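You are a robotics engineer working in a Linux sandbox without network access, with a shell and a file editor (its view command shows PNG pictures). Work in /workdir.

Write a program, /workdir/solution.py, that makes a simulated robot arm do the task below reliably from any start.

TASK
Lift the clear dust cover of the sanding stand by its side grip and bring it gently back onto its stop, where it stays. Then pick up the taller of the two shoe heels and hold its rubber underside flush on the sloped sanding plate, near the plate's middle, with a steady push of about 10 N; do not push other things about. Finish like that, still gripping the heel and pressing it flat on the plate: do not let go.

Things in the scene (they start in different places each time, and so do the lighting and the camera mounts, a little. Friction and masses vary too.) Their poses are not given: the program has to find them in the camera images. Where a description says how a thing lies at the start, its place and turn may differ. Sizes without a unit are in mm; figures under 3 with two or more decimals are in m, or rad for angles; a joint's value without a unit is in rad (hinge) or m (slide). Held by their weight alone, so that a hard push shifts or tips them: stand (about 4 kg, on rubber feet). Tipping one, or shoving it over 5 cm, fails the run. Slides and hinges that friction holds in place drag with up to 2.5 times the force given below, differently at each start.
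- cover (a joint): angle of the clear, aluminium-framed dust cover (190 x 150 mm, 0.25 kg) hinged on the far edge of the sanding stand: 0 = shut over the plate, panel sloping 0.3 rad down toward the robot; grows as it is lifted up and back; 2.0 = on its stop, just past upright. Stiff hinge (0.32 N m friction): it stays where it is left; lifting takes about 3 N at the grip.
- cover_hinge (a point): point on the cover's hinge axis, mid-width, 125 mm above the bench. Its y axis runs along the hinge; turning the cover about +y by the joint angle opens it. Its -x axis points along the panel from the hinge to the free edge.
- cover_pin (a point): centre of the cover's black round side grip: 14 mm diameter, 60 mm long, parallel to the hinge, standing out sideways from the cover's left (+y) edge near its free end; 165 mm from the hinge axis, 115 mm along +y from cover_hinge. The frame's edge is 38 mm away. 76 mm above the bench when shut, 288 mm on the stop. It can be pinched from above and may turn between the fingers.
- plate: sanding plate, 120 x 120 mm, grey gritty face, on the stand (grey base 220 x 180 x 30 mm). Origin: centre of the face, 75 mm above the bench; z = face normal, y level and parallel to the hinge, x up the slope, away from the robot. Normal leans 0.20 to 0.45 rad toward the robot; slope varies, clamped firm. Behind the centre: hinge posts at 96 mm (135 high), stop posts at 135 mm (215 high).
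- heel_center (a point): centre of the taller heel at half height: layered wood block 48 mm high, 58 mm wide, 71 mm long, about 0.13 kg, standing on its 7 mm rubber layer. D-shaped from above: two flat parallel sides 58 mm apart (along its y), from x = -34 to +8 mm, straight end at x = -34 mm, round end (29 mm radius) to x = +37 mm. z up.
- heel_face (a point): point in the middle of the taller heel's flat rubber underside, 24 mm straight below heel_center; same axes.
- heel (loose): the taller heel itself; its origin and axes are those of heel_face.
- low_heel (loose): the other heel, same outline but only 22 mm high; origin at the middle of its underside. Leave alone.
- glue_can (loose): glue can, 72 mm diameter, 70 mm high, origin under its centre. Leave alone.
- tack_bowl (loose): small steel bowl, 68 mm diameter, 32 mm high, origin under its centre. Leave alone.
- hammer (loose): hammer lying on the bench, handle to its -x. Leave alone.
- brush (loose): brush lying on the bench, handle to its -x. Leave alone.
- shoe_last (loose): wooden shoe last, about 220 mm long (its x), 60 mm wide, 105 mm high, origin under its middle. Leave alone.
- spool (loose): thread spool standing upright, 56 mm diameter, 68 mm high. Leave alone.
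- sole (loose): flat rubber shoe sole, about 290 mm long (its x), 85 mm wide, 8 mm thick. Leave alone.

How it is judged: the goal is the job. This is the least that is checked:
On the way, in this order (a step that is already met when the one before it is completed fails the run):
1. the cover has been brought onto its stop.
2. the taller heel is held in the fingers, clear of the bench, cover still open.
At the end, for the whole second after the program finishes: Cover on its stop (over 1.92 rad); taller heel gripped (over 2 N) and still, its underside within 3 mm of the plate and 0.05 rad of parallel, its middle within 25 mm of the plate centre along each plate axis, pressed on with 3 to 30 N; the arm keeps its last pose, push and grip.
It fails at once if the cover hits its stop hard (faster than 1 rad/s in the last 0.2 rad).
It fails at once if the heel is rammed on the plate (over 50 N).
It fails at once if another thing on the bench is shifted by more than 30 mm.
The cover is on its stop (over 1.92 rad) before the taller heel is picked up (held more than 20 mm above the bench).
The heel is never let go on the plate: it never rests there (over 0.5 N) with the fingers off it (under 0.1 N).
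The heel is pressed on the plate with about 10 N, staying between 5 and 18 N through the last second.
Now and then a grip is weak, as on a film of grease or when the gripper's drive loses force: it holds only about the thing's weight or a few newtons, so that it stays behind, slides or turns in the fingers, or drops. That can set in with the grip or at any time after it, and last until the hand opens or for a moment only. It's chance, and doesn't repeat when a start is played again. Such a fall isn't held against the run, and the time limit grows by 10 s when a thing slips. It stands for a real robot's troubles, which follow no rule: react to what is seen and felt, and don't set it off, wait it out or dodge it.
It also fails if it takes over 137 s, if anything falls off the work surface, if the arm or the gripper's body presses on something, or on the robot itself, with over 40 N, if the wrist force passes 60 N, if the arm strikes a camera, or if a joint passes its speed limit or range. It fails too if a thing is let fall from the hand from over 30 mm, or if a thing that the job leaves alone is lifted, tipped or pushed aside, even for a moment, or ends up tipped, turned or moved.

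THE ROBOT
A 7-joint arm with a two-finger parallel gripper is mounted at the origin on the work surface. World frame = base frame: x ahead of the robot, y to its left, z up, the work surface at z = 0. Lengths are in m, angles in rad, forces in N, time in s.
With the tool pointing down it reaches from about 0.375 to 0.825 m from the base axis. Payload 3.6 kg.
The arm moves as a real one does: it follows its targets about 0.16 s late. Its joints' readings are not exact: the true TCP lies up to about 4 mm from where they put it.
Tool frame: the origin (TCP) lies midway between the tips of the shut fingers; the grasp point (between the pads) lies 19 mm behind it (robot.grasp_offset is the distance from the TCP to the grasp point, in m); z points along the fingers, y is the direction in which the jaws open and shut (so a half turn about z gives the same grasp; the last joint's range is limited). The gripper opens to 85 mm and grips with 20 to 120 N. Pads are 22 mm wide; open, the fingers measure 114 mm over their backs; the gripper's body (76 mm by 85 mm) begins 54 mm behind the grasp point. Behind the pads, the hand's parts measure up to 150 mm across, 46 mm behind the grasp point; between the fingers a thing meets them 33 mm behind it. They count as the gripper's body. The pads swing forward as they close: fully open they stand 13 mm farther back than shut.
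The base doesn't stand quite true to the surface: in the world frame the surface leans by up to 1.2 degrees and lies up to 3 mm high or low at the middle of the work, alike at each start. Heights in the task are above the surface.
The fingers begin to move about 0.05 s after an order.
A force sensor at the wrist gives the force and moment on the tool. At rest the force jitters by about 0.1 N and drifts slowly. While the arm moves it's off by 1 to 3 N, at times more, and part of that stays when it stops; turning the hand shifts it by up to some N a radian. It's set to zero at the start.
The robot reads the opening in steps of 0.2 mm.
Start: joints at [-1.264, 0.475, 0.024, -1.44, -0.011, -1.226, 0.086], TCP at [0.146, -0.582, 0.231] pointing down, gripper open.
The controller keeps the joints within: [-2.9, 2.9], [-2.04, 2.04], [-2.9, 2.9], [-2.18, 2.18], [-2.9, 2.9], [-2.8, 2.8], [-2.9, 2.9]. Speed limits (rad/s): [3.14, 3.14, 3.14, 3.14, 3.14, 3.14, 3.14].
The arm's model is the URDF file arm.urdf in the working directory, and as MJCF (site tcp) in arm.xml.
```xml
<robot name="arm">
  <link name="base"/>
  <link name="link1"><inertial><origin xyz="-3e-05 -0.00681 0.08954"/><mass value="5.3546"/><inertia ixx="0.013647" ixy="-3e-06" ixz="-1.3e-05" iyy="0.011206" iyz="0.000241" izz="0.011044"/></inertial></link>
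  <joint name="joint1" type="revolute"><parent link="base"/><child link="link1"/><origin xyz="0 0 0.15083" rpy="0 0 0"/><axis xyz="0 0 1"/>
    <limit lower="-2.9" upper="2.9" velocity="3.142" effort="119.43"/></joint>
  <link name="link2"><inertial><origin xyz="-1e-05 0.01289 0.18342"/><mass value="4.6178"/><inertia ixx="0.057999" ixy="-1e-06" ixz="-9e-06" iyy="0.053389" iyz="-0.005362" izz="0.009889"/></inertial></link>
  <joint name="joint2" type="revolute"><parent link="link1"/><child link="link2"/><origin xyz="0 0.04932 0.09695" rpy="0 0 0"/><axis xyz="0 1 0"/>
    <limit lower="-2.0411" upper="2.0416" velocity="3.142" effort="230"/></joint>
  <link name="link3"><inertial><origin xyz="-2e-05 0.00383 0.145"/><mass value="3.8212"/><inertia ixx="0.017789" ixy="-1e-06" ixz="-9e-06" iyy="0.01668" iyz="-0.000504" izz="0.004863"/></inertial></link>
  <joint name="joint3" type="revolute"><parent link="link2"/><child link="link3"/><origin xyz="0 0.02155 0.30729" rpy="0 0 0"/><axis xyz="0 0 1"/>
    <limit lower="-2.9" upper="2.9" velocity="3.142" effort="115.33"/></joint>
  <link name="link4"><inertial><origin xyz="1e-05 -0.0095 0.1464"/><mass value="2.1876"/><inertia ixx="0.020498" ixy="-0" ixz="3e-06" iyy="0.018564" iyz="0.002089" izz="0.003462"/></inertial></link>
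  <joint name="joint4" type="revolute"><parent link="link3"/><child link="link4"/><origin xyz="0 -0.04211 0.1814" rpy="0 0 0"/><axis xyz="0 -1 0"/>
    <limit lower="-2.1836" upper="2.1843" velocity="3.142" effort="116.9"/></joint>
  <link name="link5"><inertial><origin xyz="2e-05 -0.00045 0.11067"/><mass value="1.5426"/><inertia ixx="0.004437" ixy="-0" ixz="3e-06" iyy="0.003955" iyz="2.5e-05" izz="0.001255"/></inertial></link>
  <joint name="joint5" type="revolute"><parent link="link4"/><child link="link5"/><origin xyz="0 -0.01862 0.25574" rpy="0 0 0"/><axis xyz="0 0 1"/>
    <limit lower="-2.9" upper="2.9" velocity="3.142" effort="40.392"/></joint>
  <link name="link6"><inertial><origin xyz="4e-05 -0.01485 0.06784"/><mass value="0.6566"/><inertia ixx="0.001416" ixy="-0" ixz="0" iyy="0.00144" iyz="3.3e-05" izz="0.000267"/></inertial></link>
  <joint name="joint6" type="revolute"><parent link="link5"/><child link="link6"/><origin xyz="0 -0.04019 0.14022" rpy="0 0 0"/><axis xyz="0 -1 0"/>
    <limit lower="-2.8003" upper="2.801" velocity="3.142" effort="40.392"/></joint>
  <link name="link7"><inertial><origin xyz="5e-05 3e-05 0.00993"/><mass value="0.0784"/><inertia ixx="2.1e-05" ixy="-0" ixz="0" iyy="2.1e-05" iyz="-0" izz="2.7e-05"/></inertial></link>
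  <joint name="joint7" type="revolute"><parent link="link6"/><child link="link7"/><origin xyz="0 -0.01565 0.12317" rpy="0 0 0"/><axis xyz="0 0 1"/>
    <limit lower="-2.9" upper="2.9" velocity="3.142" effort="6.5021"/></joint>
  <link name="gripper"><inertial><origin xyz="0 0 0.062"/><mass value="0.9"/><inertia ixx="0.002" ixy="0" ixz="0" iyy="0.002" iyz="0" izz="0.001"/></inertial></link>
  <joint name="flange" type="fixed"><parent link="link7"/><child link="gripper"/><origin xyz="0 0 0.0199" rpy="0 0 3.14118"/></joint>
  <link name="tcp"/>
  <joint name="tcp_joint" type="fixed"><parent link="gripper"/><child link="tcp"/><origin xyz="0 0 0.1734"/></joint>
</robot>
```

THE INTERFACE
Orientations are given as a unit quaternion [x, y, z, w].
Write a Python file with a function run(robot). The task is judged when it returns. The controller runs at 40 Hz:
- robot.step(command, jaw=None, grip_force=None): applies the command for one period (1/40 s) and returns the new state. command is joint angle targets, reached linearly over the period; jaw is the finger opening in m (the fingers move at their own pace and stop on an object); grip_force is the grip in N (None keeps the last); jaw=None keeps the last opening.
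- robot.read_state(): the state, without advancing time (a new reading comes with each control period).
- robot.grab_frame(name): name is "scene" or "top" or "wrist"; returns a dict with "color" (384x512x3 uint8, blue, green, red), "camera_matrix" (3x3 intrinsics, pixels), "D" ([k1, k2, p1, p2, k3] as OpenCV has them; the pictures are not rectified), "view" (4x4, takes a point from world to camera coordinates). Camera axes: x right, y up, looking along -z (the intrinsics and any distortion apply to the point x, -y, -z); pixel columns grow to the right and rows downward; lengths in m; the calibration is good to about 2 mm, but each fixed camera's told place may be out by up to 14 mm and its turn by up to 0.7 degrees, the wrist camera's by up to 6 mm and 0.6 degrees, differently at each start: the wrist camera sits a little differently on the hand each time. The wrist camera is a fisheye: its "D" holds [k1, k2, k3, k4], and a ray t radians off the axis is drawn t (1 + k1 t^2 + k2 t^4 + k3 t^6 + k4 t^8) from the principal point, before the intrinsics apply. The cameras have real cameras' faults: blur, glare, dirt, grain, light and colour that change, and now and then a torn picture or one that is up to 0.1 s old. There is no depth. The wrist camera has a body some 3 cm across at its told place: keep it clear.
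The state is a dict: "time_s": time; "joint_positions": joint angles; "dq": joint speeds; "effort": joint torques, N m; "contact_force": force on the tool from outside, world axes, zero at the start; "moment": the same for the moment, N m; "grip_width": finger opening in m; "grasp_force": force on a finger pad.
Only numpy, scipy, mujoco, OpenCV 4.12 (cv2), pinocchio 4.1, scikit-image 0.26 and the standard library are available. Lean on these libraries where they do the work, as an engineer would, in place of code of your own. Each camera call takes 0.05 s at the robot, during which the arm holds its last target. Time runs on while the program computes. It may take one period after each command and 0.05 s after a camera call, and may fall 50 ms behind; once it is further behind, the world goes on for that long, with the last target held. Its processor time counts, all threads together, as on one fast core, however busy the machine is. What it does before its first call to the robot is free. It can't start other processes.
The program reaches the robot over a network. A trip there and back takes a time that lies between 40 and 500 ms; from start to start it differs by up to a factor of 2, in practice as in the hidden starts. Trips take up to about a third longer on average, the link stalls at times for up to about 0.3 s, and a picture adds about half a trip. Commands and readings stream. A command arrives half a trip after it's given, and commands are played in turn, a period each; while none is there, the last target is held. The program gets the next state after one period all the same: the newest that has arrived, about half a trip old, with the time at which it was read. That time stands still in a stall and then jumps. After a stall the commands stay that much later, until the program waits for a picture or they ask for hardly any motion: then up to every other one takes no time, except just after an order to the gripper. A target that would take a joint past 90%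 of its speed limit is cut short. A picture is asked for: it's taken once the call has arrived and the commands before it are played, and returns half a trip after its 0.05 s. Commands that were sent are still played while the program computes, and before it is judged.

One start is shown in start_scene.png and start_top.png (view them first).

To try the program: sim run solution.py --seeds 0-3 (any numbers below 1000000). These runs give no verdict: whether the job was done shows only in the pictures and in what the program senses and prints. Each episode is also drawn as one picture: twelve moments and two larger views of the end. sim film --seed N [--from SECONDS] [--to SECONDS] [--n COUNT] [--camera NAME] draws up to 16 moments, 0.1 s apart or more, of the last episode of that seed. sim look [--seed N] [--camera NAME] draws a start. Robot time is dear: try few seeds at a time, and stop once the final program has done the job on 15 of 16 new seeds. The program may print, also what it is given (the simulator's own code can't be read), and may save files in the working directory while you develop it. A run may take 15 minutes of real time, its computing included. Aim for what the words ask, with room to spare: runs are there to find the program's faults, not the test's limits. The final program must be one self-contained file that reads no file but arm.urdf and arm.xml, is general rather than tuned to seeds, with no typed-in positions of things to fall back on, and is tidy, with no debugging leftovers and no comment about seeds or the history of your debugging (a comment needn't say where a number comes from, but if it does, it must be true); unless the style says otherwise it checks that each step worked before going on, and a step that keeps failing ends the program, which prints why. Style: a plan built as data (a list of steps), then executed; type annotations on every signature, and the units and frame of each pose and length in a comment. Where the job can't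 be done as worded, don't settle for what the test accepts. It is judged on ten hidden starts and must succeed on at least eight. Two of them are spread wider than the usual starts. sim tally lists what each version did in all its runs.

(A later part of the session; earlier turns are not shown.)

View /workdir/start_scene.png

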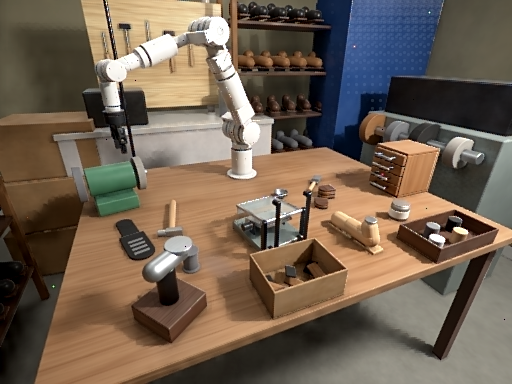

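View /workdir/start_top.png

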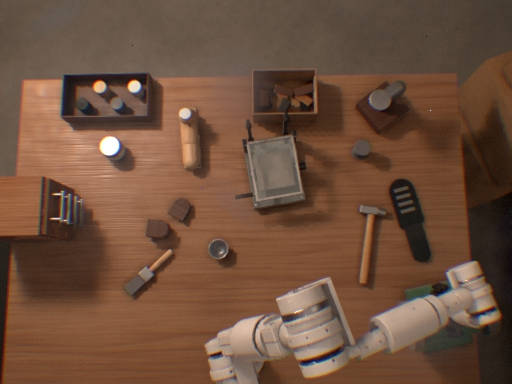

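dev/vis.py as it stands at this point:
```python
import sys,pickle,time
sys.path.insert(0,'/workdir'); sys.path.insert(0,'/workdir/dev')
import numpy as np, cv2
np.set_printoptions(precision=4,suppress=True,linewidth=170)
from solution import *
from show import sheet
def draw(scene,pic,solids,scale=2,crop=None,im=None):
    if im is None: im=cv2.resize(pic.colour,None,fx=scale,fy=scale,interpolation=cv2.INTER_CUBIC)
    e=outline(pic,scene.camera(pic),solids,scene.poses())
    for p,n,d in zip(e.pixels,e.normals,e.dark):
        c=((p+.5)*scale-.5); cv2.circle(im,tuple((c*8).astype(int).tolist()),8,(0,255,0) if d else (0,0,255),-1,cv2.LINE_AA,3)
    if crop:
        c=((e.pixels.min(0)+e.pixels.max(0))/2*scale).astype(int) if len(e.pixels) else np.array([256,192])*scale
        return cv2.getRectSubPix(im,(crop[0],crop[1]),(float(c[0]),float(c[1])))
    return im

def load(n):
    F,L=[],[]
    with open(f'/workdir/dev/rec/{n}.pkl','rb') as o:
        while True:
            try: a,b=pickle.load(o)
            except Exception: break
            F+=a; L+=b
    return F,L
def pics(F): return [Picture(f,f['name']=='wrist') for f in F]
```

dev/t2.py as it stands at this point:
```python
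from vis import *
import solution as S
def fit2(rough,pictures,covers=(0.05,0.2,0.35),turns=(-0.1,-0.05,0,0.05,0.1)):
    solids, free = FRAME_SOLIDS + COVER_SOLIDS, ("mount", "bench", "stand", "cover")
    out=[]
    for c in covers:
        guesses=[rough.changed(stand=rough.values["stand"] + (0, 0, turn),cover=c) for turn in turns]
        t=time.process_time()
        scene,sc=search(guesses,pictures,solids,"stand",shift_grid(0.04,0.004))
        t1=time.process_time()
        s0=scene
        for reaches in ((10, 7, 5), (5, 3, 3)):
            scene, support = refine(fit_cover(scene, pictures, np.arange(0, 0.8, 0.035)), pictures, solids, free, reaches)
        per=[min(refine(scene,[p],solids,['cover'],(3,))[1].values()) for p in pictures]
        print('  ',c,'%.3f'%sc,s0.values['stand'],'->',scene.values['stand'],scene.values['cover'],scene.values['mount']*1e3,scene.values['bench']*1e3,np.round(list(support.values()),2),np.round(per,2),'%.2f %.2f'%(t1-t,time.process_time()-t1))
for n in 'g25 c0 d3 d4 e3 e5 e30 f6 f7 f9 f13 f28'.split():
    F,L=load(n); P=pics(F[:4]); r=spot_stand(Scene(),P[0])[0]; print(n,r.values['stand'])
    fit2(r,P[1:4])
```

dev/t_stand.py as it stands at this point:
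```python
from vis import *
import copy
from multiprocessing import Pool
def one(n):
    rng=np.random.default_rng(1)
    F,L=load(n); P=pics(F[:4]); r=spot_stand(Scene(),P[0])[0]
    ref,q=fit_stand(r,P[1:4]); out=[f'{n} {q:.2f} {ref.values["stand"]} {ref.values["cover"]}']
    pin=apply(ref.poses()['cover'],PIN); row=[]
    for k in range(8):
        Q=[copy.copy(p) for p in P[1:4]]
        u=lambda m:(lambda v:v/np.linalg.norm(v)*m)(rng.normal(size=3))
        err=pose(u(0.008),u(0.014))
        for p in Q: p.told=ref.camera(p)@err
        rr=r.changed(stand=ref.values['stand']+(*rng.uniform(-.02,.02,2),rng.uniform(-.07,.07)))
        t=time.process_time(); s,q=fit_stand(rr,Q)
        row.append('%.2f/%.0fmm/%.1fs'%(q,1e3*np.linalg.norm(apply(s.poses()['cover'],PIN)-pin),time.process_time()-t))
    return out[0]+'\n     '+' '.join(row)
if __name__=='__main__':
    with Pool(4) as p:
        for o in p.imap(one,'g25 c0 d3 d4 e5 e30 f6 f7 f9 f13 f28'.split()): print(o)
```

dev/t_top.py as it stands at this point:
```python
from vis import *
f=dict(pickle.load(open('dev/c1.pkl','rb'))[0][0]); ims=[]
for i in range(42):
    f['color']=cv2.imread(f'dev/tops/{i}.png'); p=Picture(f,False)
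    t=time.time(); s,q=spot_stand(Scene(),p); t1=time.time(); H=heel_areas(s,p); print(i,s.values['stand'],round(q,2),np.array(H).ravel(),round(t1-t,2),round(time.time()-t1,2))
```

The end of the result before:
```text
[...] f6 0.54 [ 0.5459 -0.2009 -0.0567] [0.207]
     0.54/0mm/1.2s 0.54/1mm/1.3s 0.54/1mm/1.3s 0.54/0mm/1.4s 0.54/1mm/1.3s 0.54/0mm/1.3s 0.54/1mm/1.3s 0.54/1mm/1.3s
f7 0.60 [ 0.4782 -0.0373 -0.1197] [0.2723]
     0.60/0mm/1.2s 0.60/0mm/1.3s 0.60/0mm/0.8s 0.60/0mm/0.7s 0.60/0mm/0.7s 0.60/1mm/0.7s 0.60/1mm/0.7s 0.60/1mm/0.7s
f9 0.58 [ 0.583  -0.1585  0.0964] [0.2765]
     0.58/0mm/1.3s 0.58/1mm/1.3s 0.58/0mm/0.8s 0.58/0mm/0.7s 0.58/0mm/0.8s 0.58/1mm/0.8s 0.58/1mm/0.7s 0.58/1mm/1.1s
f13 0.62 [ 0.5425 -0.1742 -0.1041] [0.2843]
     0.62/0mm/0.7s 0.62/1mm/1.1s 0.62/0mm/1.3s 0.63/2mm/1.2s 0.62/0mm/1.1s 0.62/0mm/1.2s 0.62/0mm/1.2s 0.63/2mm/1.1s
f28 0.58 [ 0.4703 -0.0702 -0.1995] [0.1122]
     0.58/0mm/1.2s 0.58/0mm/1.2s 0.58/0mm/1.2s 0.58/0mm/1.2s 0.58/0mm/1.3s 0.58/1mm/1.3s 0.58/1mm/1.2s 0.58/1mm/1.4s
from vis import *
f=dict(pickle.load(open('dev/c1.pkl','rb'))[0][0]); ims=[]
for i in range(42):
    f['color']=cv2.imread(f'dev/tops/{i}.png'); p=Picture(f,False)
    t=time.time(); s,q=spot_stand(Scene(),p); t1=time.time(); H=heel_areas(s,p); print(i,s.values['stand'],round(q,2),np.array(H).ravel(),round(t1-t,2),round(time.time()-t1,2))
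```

```bash
cd /workdir && grep -A22 "^seed 7:" dev/all_runs.txt | tail -12 | cut -c1-150; cat > dev/t_close.py <<'E'
from vis import *
cases={'c0':None,'d4':None,'e3':None,'e5':None,'e30':None,'f6':None,'f7':None,'f9':None,'f13':(10,11,12),'f28':None}
ims=[]
for n,ix in cases.items():
    a,b,c=ix or (6,7,8)
    F,L=load(n); P=pics(F[:c+1]); s,q=fit_stand(spot_stand(Scene(),P[0])[0],P[1:4])
    K=Kinematics(); tool=K.forward(L[F[c+1]['i']-1][0]); xy=tool[:2,3]
    g=min(heel_guesses(s,[P[a],P[b]],xy),key=lambda g:np.linalg.norm(g.values['heel'][:2]-xy))
    s1,q1=fit_heel(g,[P[a],P[b]],TALL,0.008)
    s2,q2=fit_heel(s1,[P[c]],TALL,0.02)
    s3,q3=fit_heel(s1,[P[a],P[b],P[c]],TALL,0.008)
    s4,q4=refine(s3,[P[c]],heel_solids(TALL),['heel'],(3,2.5))
    d=lambda u:(np.linalg.inv(s1.poses()['heel'])@u.poses()['heel'])[:2,3]*1e3
    print(n,s1.values['heel'],round(q1,2),'close',d(s2).round(1),round(q2,2),'joint',d(s3).round(1),round(q3,2),'then',d(s4).round(1),round(q4.overall,2))
    ims.append(draw(s4,P[c],heel_solids(TALL),4,(400,400)))
sheet(ims,5,1,'dev/m.png')
E
python3 dev/t_close.py
```

```text
     26.8 s  release_pin
     28.0 s  check_cover
      cover [ 0.4788 -0.0392 -0.122 ] 1.9936416711611789 {'stand': 0.6675485630851113, 'cover': 0.613301446517234}
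     30.4 s  measure_plate
      plate [ 0.4773 -0.0376 -0.1199] [0.2791] 0.7840645720174373
     33.3 s  find_heel
      cand [0.3944 0.3632 0.4132] 0.77 0.46 0.47
      cand [0.5074 0.2074 1.2733] 0.43 0.66 0.48
      cand [ 0.4017  0.3055 -2.7598] 0.29 1.0 1.42
     38.9 s  aim_at_heel
      hold 0.16 0.0 0.0
      close [0.3839 0.3583 0.4191] [-0.0105 -0.0049  0.0059] 0.79 0.52 0.51
c0 [ 0.4885  0.2981 -0.7366] 0.63 close [-0.8  0.7] 0.55 joint [-0.4  0.5] 0.59 then [-0.8  0.7] 0.55
d4 [0.4651 0.2916 2.9836] 0.73 close [-0.2  0.1] 0.68 joint [-0.1  0.1] 0.71 then [-0.2  0.1] 0.67
e3 [ 0.4091  0.449  -0.6524] 0.68 close [-2.3 -1.7] 0.48 joint [-1.2 -0.7] 0.6 then [-2.3 -1.7] 0.47
e5 [ 0.5018  0.1805 -0.7734] 0.7 close [ 2.4 -1.7] 0.76 joint [ 1.3 -1. ] 0.72 then [ 2.4 -1.8] 0.76
e30 [0.6038 0.311  3.0302] 0.66 close [1.1 0.1] 0.55 joint [0.5 0.1] 0.61 then [1.1 0.1] 0.55
f6 [ 0.4134  0.4442 -0.4041] 0.65 close [1.2 0.7] 0.66 joint [0.7 0.4] 0.65 then [1.2 0.7] 0.66
f7 [0.3965 0.3645 0.4152] 0.76 close [ 0.9 -0. ] 0.69 joint [ 0.4 -0. ] 0.74 then [ 0.9 -0. ] 0.69
f9 [ 0.5317  0.2923 -1.9724] 0.63 close [ 2.1 -1.1] 0.61 joint [ 1.1 -0.6] 0.62 then [ 2.1 -1. ] 0.61
f13 [ 0.6224  0.2804 -2.9544] 0.73 close [ 0.7 -1.1] 0.76 joint [ 0.3 -0.6] 0.73 then [ 0.7 -1.1] 0.76
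f28 [0.624  0.2963 2.6724] 0.51 close [-0.3  0. ] 0.51 joint [-0.1  0. ] 0.52 then [-0.3  0. ] 0.51
```

```bash
cd /workdir && cat > dev/t2.py <<'E'
from vis import *
F,L=load('f7'); P=pics(F[:14]); s,q=fit_stand(spot_stand(Scene(),P[0])[0],P[1:4])
ims=[]
for h in ((0.3865,0.3598,0.4191),(0.3973,0.3649,0.415)):
    u,q=refine(s.changed(heel=h),[P[8]],heel_solids(TALL),['heel'],(3,2.5)); print(u.values['heel'],q, refine(u,P[6:9],heel_solids(TALL),['heel'],(2.5,))[1])
    for i in (8,6,7): ims.append(draw(u,P[i],heel_solids(TALL),6,(600,600)))
sheet(ims,3,1,'dev/m.png')
E
python3 dev/t2.py
```

View /workdir/dev/m.png

```text
[0.3883 0.3611 0.4265] Support(overall=0.3375853332377881, weakest=0.3375853332377881) Support(overall=0.3550294387296965, weakest=0.31957026737113925)
[0.3973 0.3648 0.4216] Support(overall=0.6887382452342133, weakest=0.6887382452342133) Support(overall=0.7431483846353588, weakest=0.6996902388112227)
```

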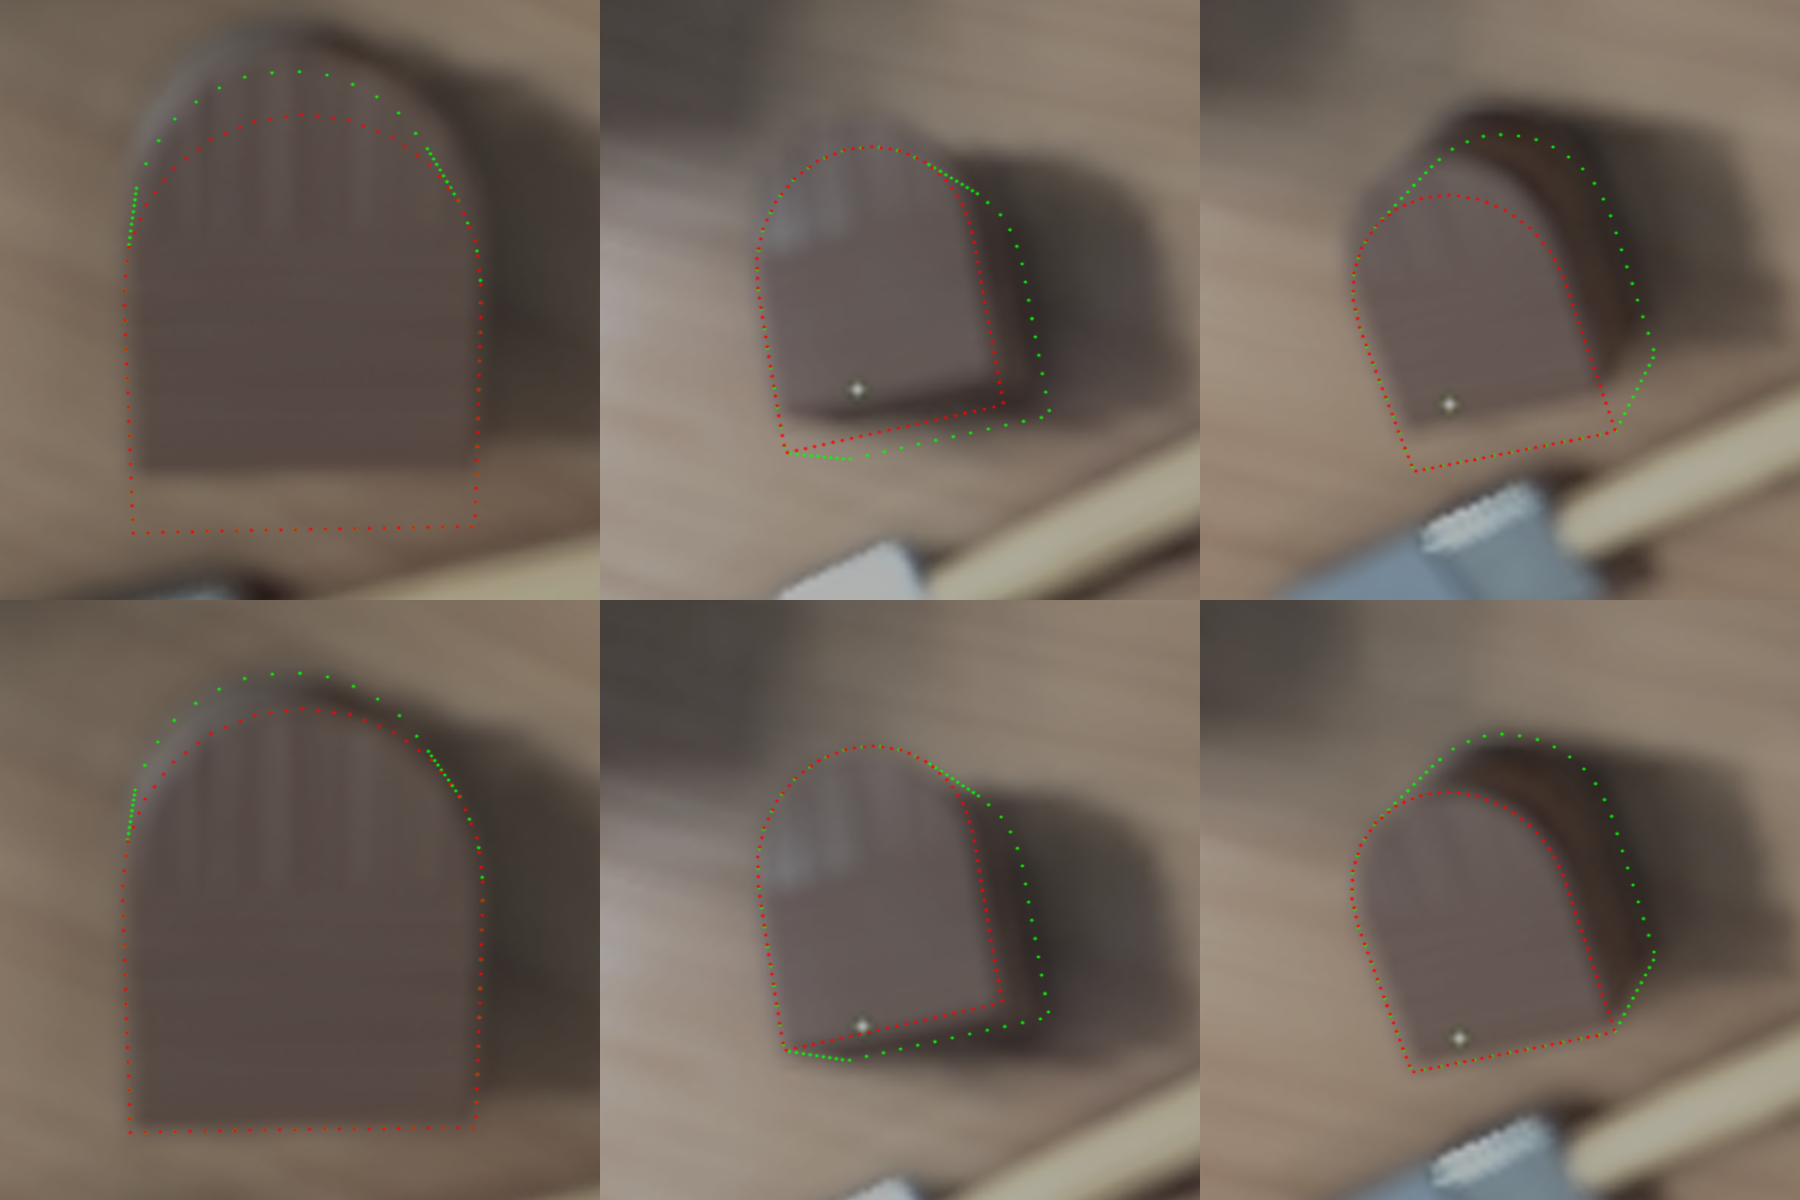

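```bash
cd /workdir && cat > dev/t_spool.py <<'E'
from vis import *
from multiprocessing import Pool
def round_solids(d,h):
    a=np.linspace(0,2*np.pi,24,endpoint=False); o=d/2*np.c_[np.cos(a),np.sin(a)]
    sl=lambda b,t:np.vstack([np.insert(o,2,z,axis=1) for z in (b,t)])
    return [Solid('heel',sl(0,h)),Solid('heel',sl(h-1e-4,h),hides=False,density=2)]
def fr(g,P,d,h):
    so=round_solids(d,h); s,_=search([g],P,so,'heel',shift_grid(0.024,0.002)); return refine(s,P,so,['heel'],(5,3,2.5))[1].overall
def one(n):
    F,L=load(n); P=pics(F[:12]); s,q=fit_stand(spot_stand(Scene(),P[0])[0],P[1:4]); out=[n]; ims=[]
    sets=[(P[1:3],s.values['stand'][:2]+(0,-0.15))]
    if len(P)>8: sets.append((P[6:8],heel_areas(s,P[0])[0]))
    for Q,c in sets:
        for g in heel_guesses(s,Q,c):
            u,t=fit_heel(g,Q,TALL,0.008)
            if t<0.36: continue
            r=(t,fit_heel(g,Q,LOW,0.024)[1],fr(u,Q,0.056,0.068),fr(u,Q,0.072,0.07),top_busyness(u,Q))
            out.append('   %s %s'%(u.values['heel'],np.round(r,2)))
            im=draw(u,Q[1],heel_solids(TALL),3,(250,250)); cv2.putText(im,'%.2f %.2f %.2f %.2f %.1f'%r,(2,15),0,0.5,(255,255,255),1); ims.append(im)
    return '\n'.join(out),ims
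if __name__=='__main__':
    A=[]
    with Pool(4) as p:
        for o,ims in p.imap(one,'g25 c0 d3 d4 e5 e30 f6 f7 f9 f13 f28'.split()): A+=ims
    sheet(A,8,1,'dev/m.png')
E
python3 dev/t_spool.py
```

View /workdir/dev/m.png

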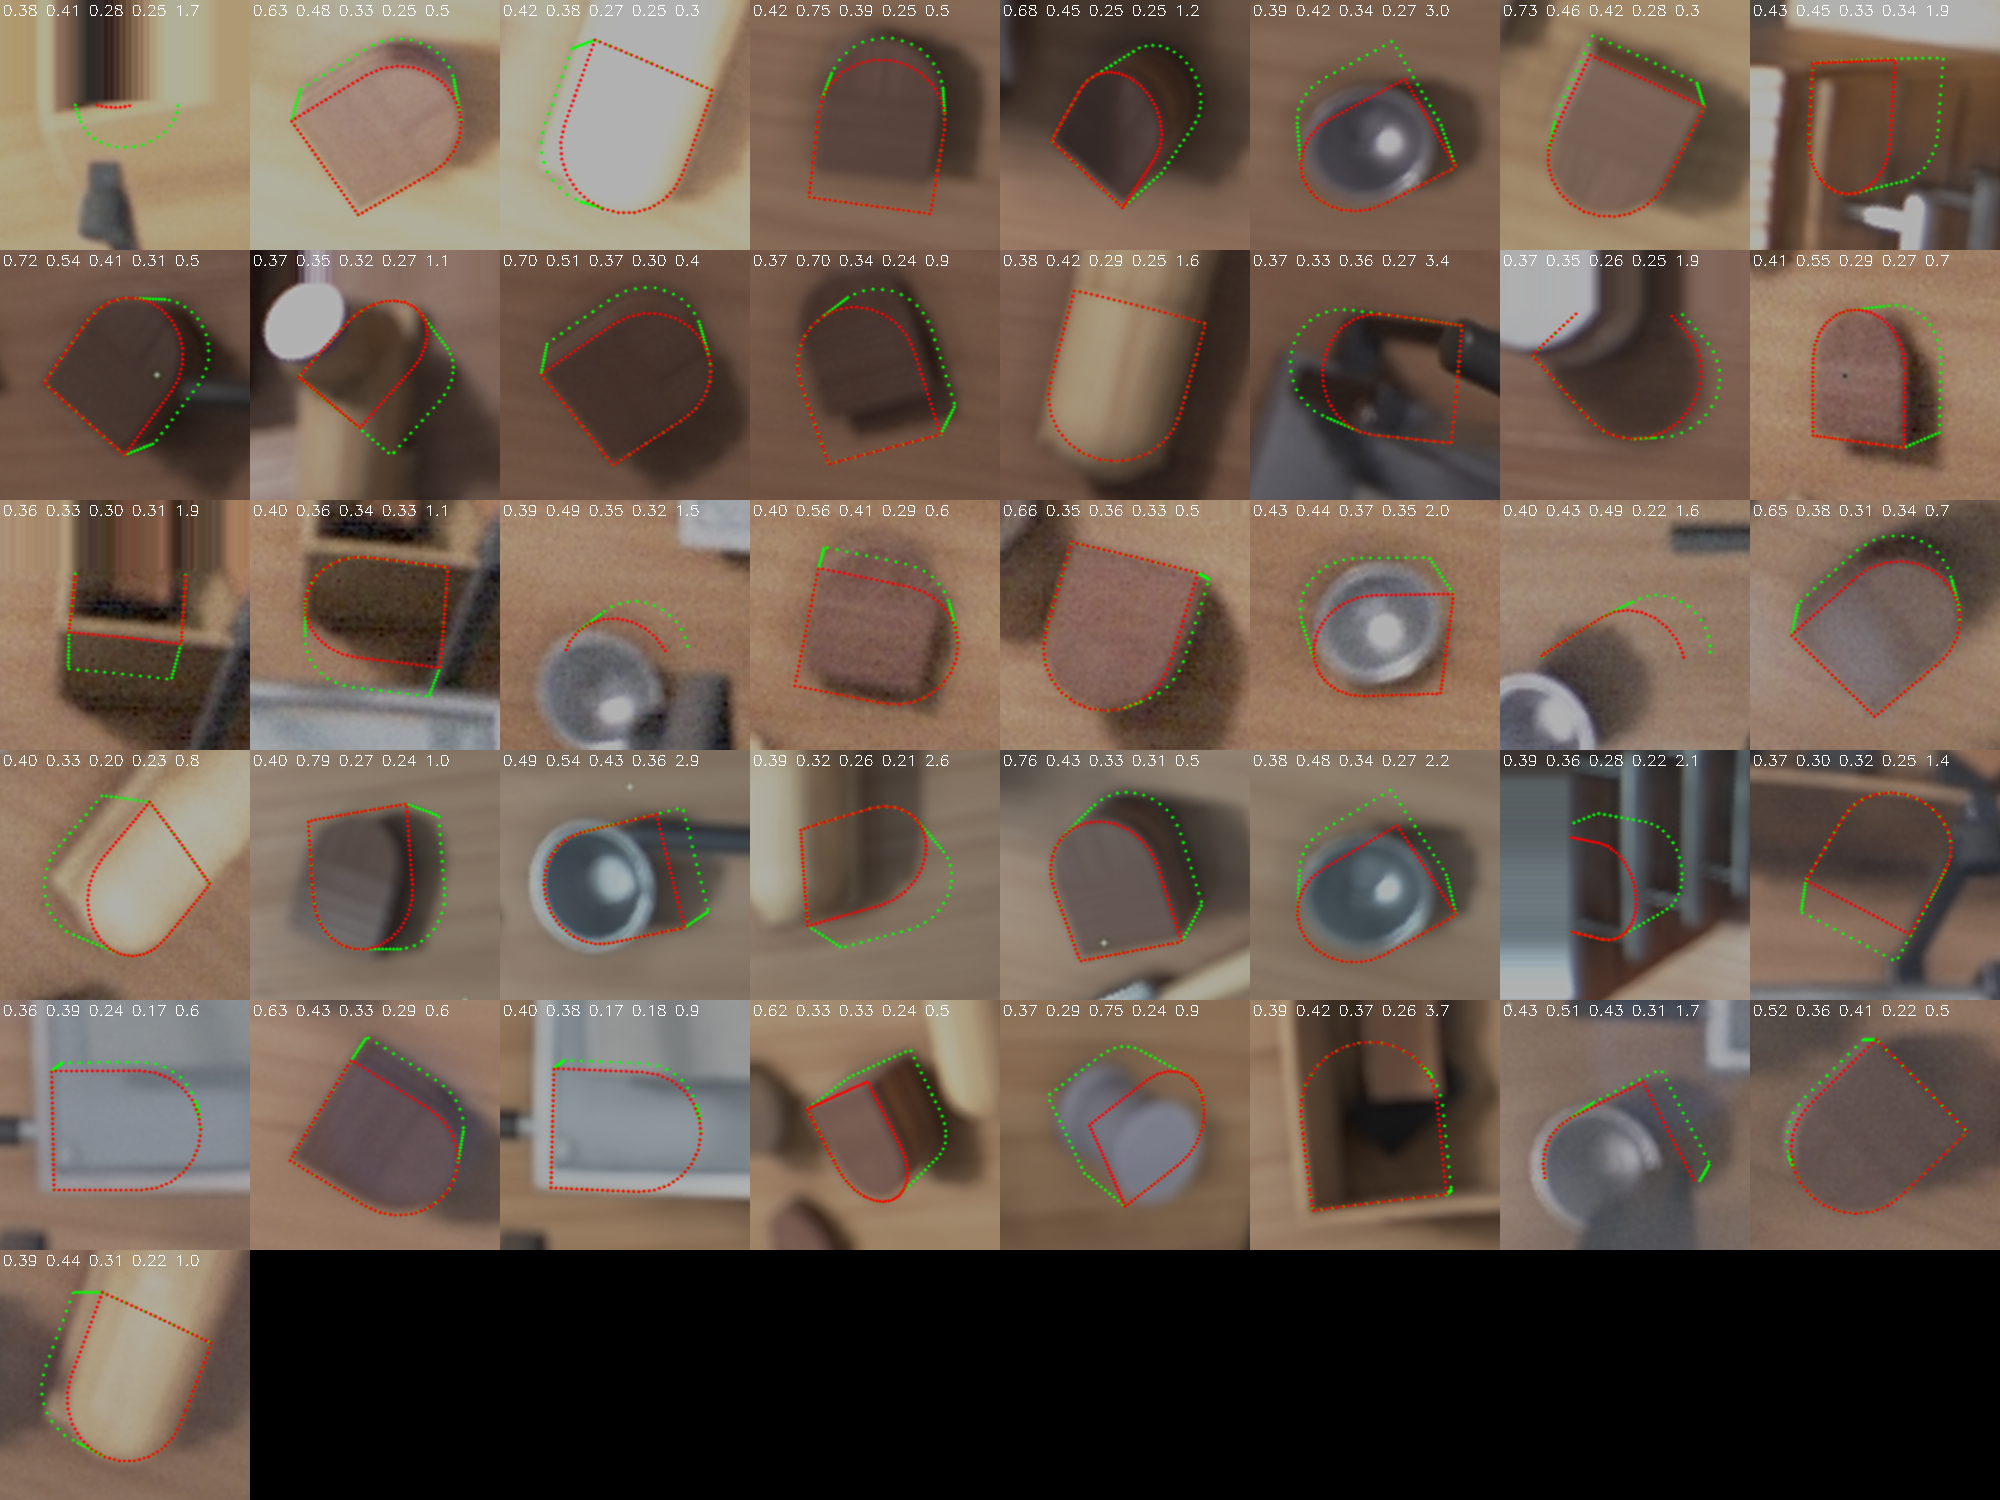

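```bash
cd /workdir && cat > dev/t_top2.py <<'E'
from vis import *
from multiprocessing import Pool
f0=dict(pickle.load(open('dev/c1.pkl','rb'))[0][0])
def one(i):
    if isinstance(i,int): f=dict(f0); f['color']=cv2.imread(f'dev/tops/{i}.png')
    else: f=load(i)[0][0]
    p=Picture(f,False); s,q=spot_stand(Scene(),p); H=heel_areas(s,p)
    im=p.colour.copy()
    for k,h in enumerate(H[:4]):
        c=p.project(p.told,np.array([[*h,0.04]]))[0].astype(int); cv2.putText(im,str(k),tuple(c-(4,-5)),0,0.5,(0,255,0),2)
    return f'{i} {s.values["stand"]} {q:.2f} {np.array(H[:3]).ravel().round(2)}',im[50:300,20:470]
if __name__=='__main__':
    A=[]
    with Pool(4) as p:
        for o,im in p.imap(one,list(range(42))+'g25 f13 f28 f6 f7 f9'.split()): print(o); A.append(im)
    sheet(A,6,0.74,'dev/m.png')
E
python3 dev/t_top2.py
```

View /workdir/dev/m.png

```text
0 [ 0.5605 -0.1185 -0.16  ] 0.62 [0.52 0.31 0.69 0.19 0.41 0.6 ]
1 [ 0.5865 -0.0375  0.16  ] 0.64 [0.51 0.29 0.62 0.38 0.67 0.17]
2 [ 0.4505 -0.2975 -0.16  ] 0.52 [ 0.46  0.21  0.51  0.34  0.31 -0.66]
3 [ 0.5465 -0.3045 -0.    ] 0.67 [0.51 0.12 0.43 0.02 0.44 0.39]
4 [ 0.5465 -0.1255 -0.16  ] 0.66 [0.49 0.28 0.53 0.5  0.63 0.37]
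5 [ 0.5565 -0.0215 -0.08  ] 0.73 [0.53 0.2  0.71 0.16 0.69 0.02]
6 [ 0.5435 -0.1995 -0.08  ] 0.56 [0.43 0.42 0.54 0.19 0.5  0.52]
7 [ 0.4855 -0.0585 -0.16  ] 0.68 [0.5  0.2  0.42 0.32 0.42 0.11]
8 [ 0.5565 -0.0825  0.08  ] 0.67 [ 0.53  0.22  0.33 -0.58  0.68  0.16]
9 [ 0.5855 -0.1585  0.08  ] 0.55 [0.54 0.21 0.66 0.15 0.6  0.33]
10 [ 0.5705 -0.1655 -0.16  ] 0.63 [ 0.56  0.25  0.36 -0.6   0.35  0.25]
11 [ 0.4925 -0.2825 -0.16  ] 0.62 [0.58 0.22 0.61 0.32 0.46 0.26]
12 [ 0.5565 -0.0925 -0.16  ] 0.71 [ 0.53  0.29  0.34 -0.6   0.33  0.3 ]
13 [ 0.5545 -0.1825 -0.08  ] 0.55 [ 0.66  0.15  0.7  -0.12  0.43 -0.14]
14 [ 0.5745 -0.2855  0.08  ] 0.61 [0.52 0.26 0.64 0.31 0.68 0.17]
15 [ 0.5955 -0.1825 -0.24  ] 0.67 [0.54 0.15 0.42 0.4  0.65 0.14]
16 [ 0.5095 -0.1435 -0.08  ] 0.55 [ 0.46  0.21  0.2  -0.67  0.47  0.5 ]
17 [ 0.5945 -0.1765 -0.08  ] 0.67 [0.47 0.21 0.5  0.49 0.43 0.59]
18 [ 0.5355 -0.2125 -0.24  ] 0.64 [0.58 0.12 0.55 0.34 0.66 0.31]
19 [ 0.5505 -0.1065 -0.16  ] 0.69 [ 0.49  0.19  0.37 -0.57  0.51  0.04]
20 [ 0.5105 -0.2685 -0.    ] 0.63 [ 0.53  0.28  0.6   0.16  0.39 -0.58]
21 [ 0.5065 -0.1075 -0.16  ] 0.67 [ 0.47  0.25  0.32 -0.64  0.63 -0.18]
22 [ 0.5855 -0.1995  0.08  ] 0.63 [0.56 0.28 0.66 0.2  0.48 0.5 ]
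23 [ 0.5525 -0.2485 -0.16  ] 0.61 [ 0.54  0.21  0.2  -0.65  0.61  0.37]
24 [ 0.5015 -0.2435 -0.    ] 0.64 [ 0.5   0.16  0.62 -0.17  0.46  0.41]
25 [ 0.5765 -0.3105 -0.08  ] 0.58 [0.55 0.21 0.42 0.09 0.67 0.16]
26 [ 0.6195 -0.1705  0.08  ] 0.59 [ 0.58  0.25  0.38 -0.58  0.53  0.49]
27 [ 0.5105 -0.2935 -0.08  ] 0.63 [0.55 0.28 0.49 0.49 0.36 0.34]
28 [ 0.4615 -0.0935 -0.16  ] 0.57 [0.52 0.3  0.62 0.24 0.41 0.59]
29 [ 0.5305 -0.2555 -0.08  ] 0.65 [ 0.47  0.18  0.39  0.61  0.2  -0.69]
30 [ 0.6095 -0.0775  0.08  ] 0.64 [ 0.48  0.21  0.56  0.29  0.35 -0.63]
31 [ 0.5505 -0.1725 -0.08  ] 0.58 [0.46 0.23 0.68 0.16 0.34 0.27]
32 [ 0.5625 -0.0465 -0.08  ] 0.62 [0.56 0.23 0.71 0.16 0.41 0.59]
33 [ 0.6285 -0.1815 -0.16  ] 0.62 [ 0.56  0.27  0.31 -0.6   0.38  0.26]
34 [ 0.6045 -0.1175 -0.    ] 0.65 [ 0.56  0.12  0.53  0.37  0.35 -0.58]
35 [ 0.5555 -0.2595  0.16  ] 0.68 [ 0.52  0.24  0.61  0.33  0.7  -0.18]
36 [ 0.6015 -0.2055 -0.08  ] 0.67 [0.54 0.26 0.64 0.33 0.68 0.16]
37 [ 0.5305 -0.2365  0.08  ] 0.68 [0.51 0.29 0.43 0.12 0.39 0.54]
38 [ 0.5225 -0.3145 -0.    ] 0.70 [ 0.51  0.31  0.22 -0.67  0.52  0.51]
39 [ 0.5655 -0.0735 -0.08  ] 0.65 [ 0.54  0.2   0.62  0.34  0.38 -0.57]
40 [ 0.5795 -0.1365 -0.16  ] 0.67 [0.47 0.22 0.4  0.58 0.62 0.29]
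41 [ 0.5405 -0.0335  0.16  ] 0.65 [0.55 0.28 0.43 0.59 0.69 0.16]
g25 [ 0.5365 -0.3095 -0.08  ] 0.61 [ 0.55  0.21  0.64  0.17  0.2  -0.66]
f13 [ 0.5595 -0.1625 -0.08  ] 0.57 [ 0.68 -0.12  0.29  0.39  0.72  0.13]
f28 [ 0.4655 -0.0535 -0.16  ] 0.63 [0.51 0.33 0.61 0.29 0.39 0.58]
f6 [ 0.5435 -0.2015 -0.08  ] 0.51 [0.43 0.47 0.53 0.17 0.4  0.61]
f7 [ 0.4795 -0.0385 -0.08  ] 0.70 [ 0.48  0.22  0.39  0.34  0.21 -0.66]
f9 [ 0.6005 -0.1485  0.08  ] 0.58 [0.56 0.23 0.63 0.33 0.67 0.19]
```

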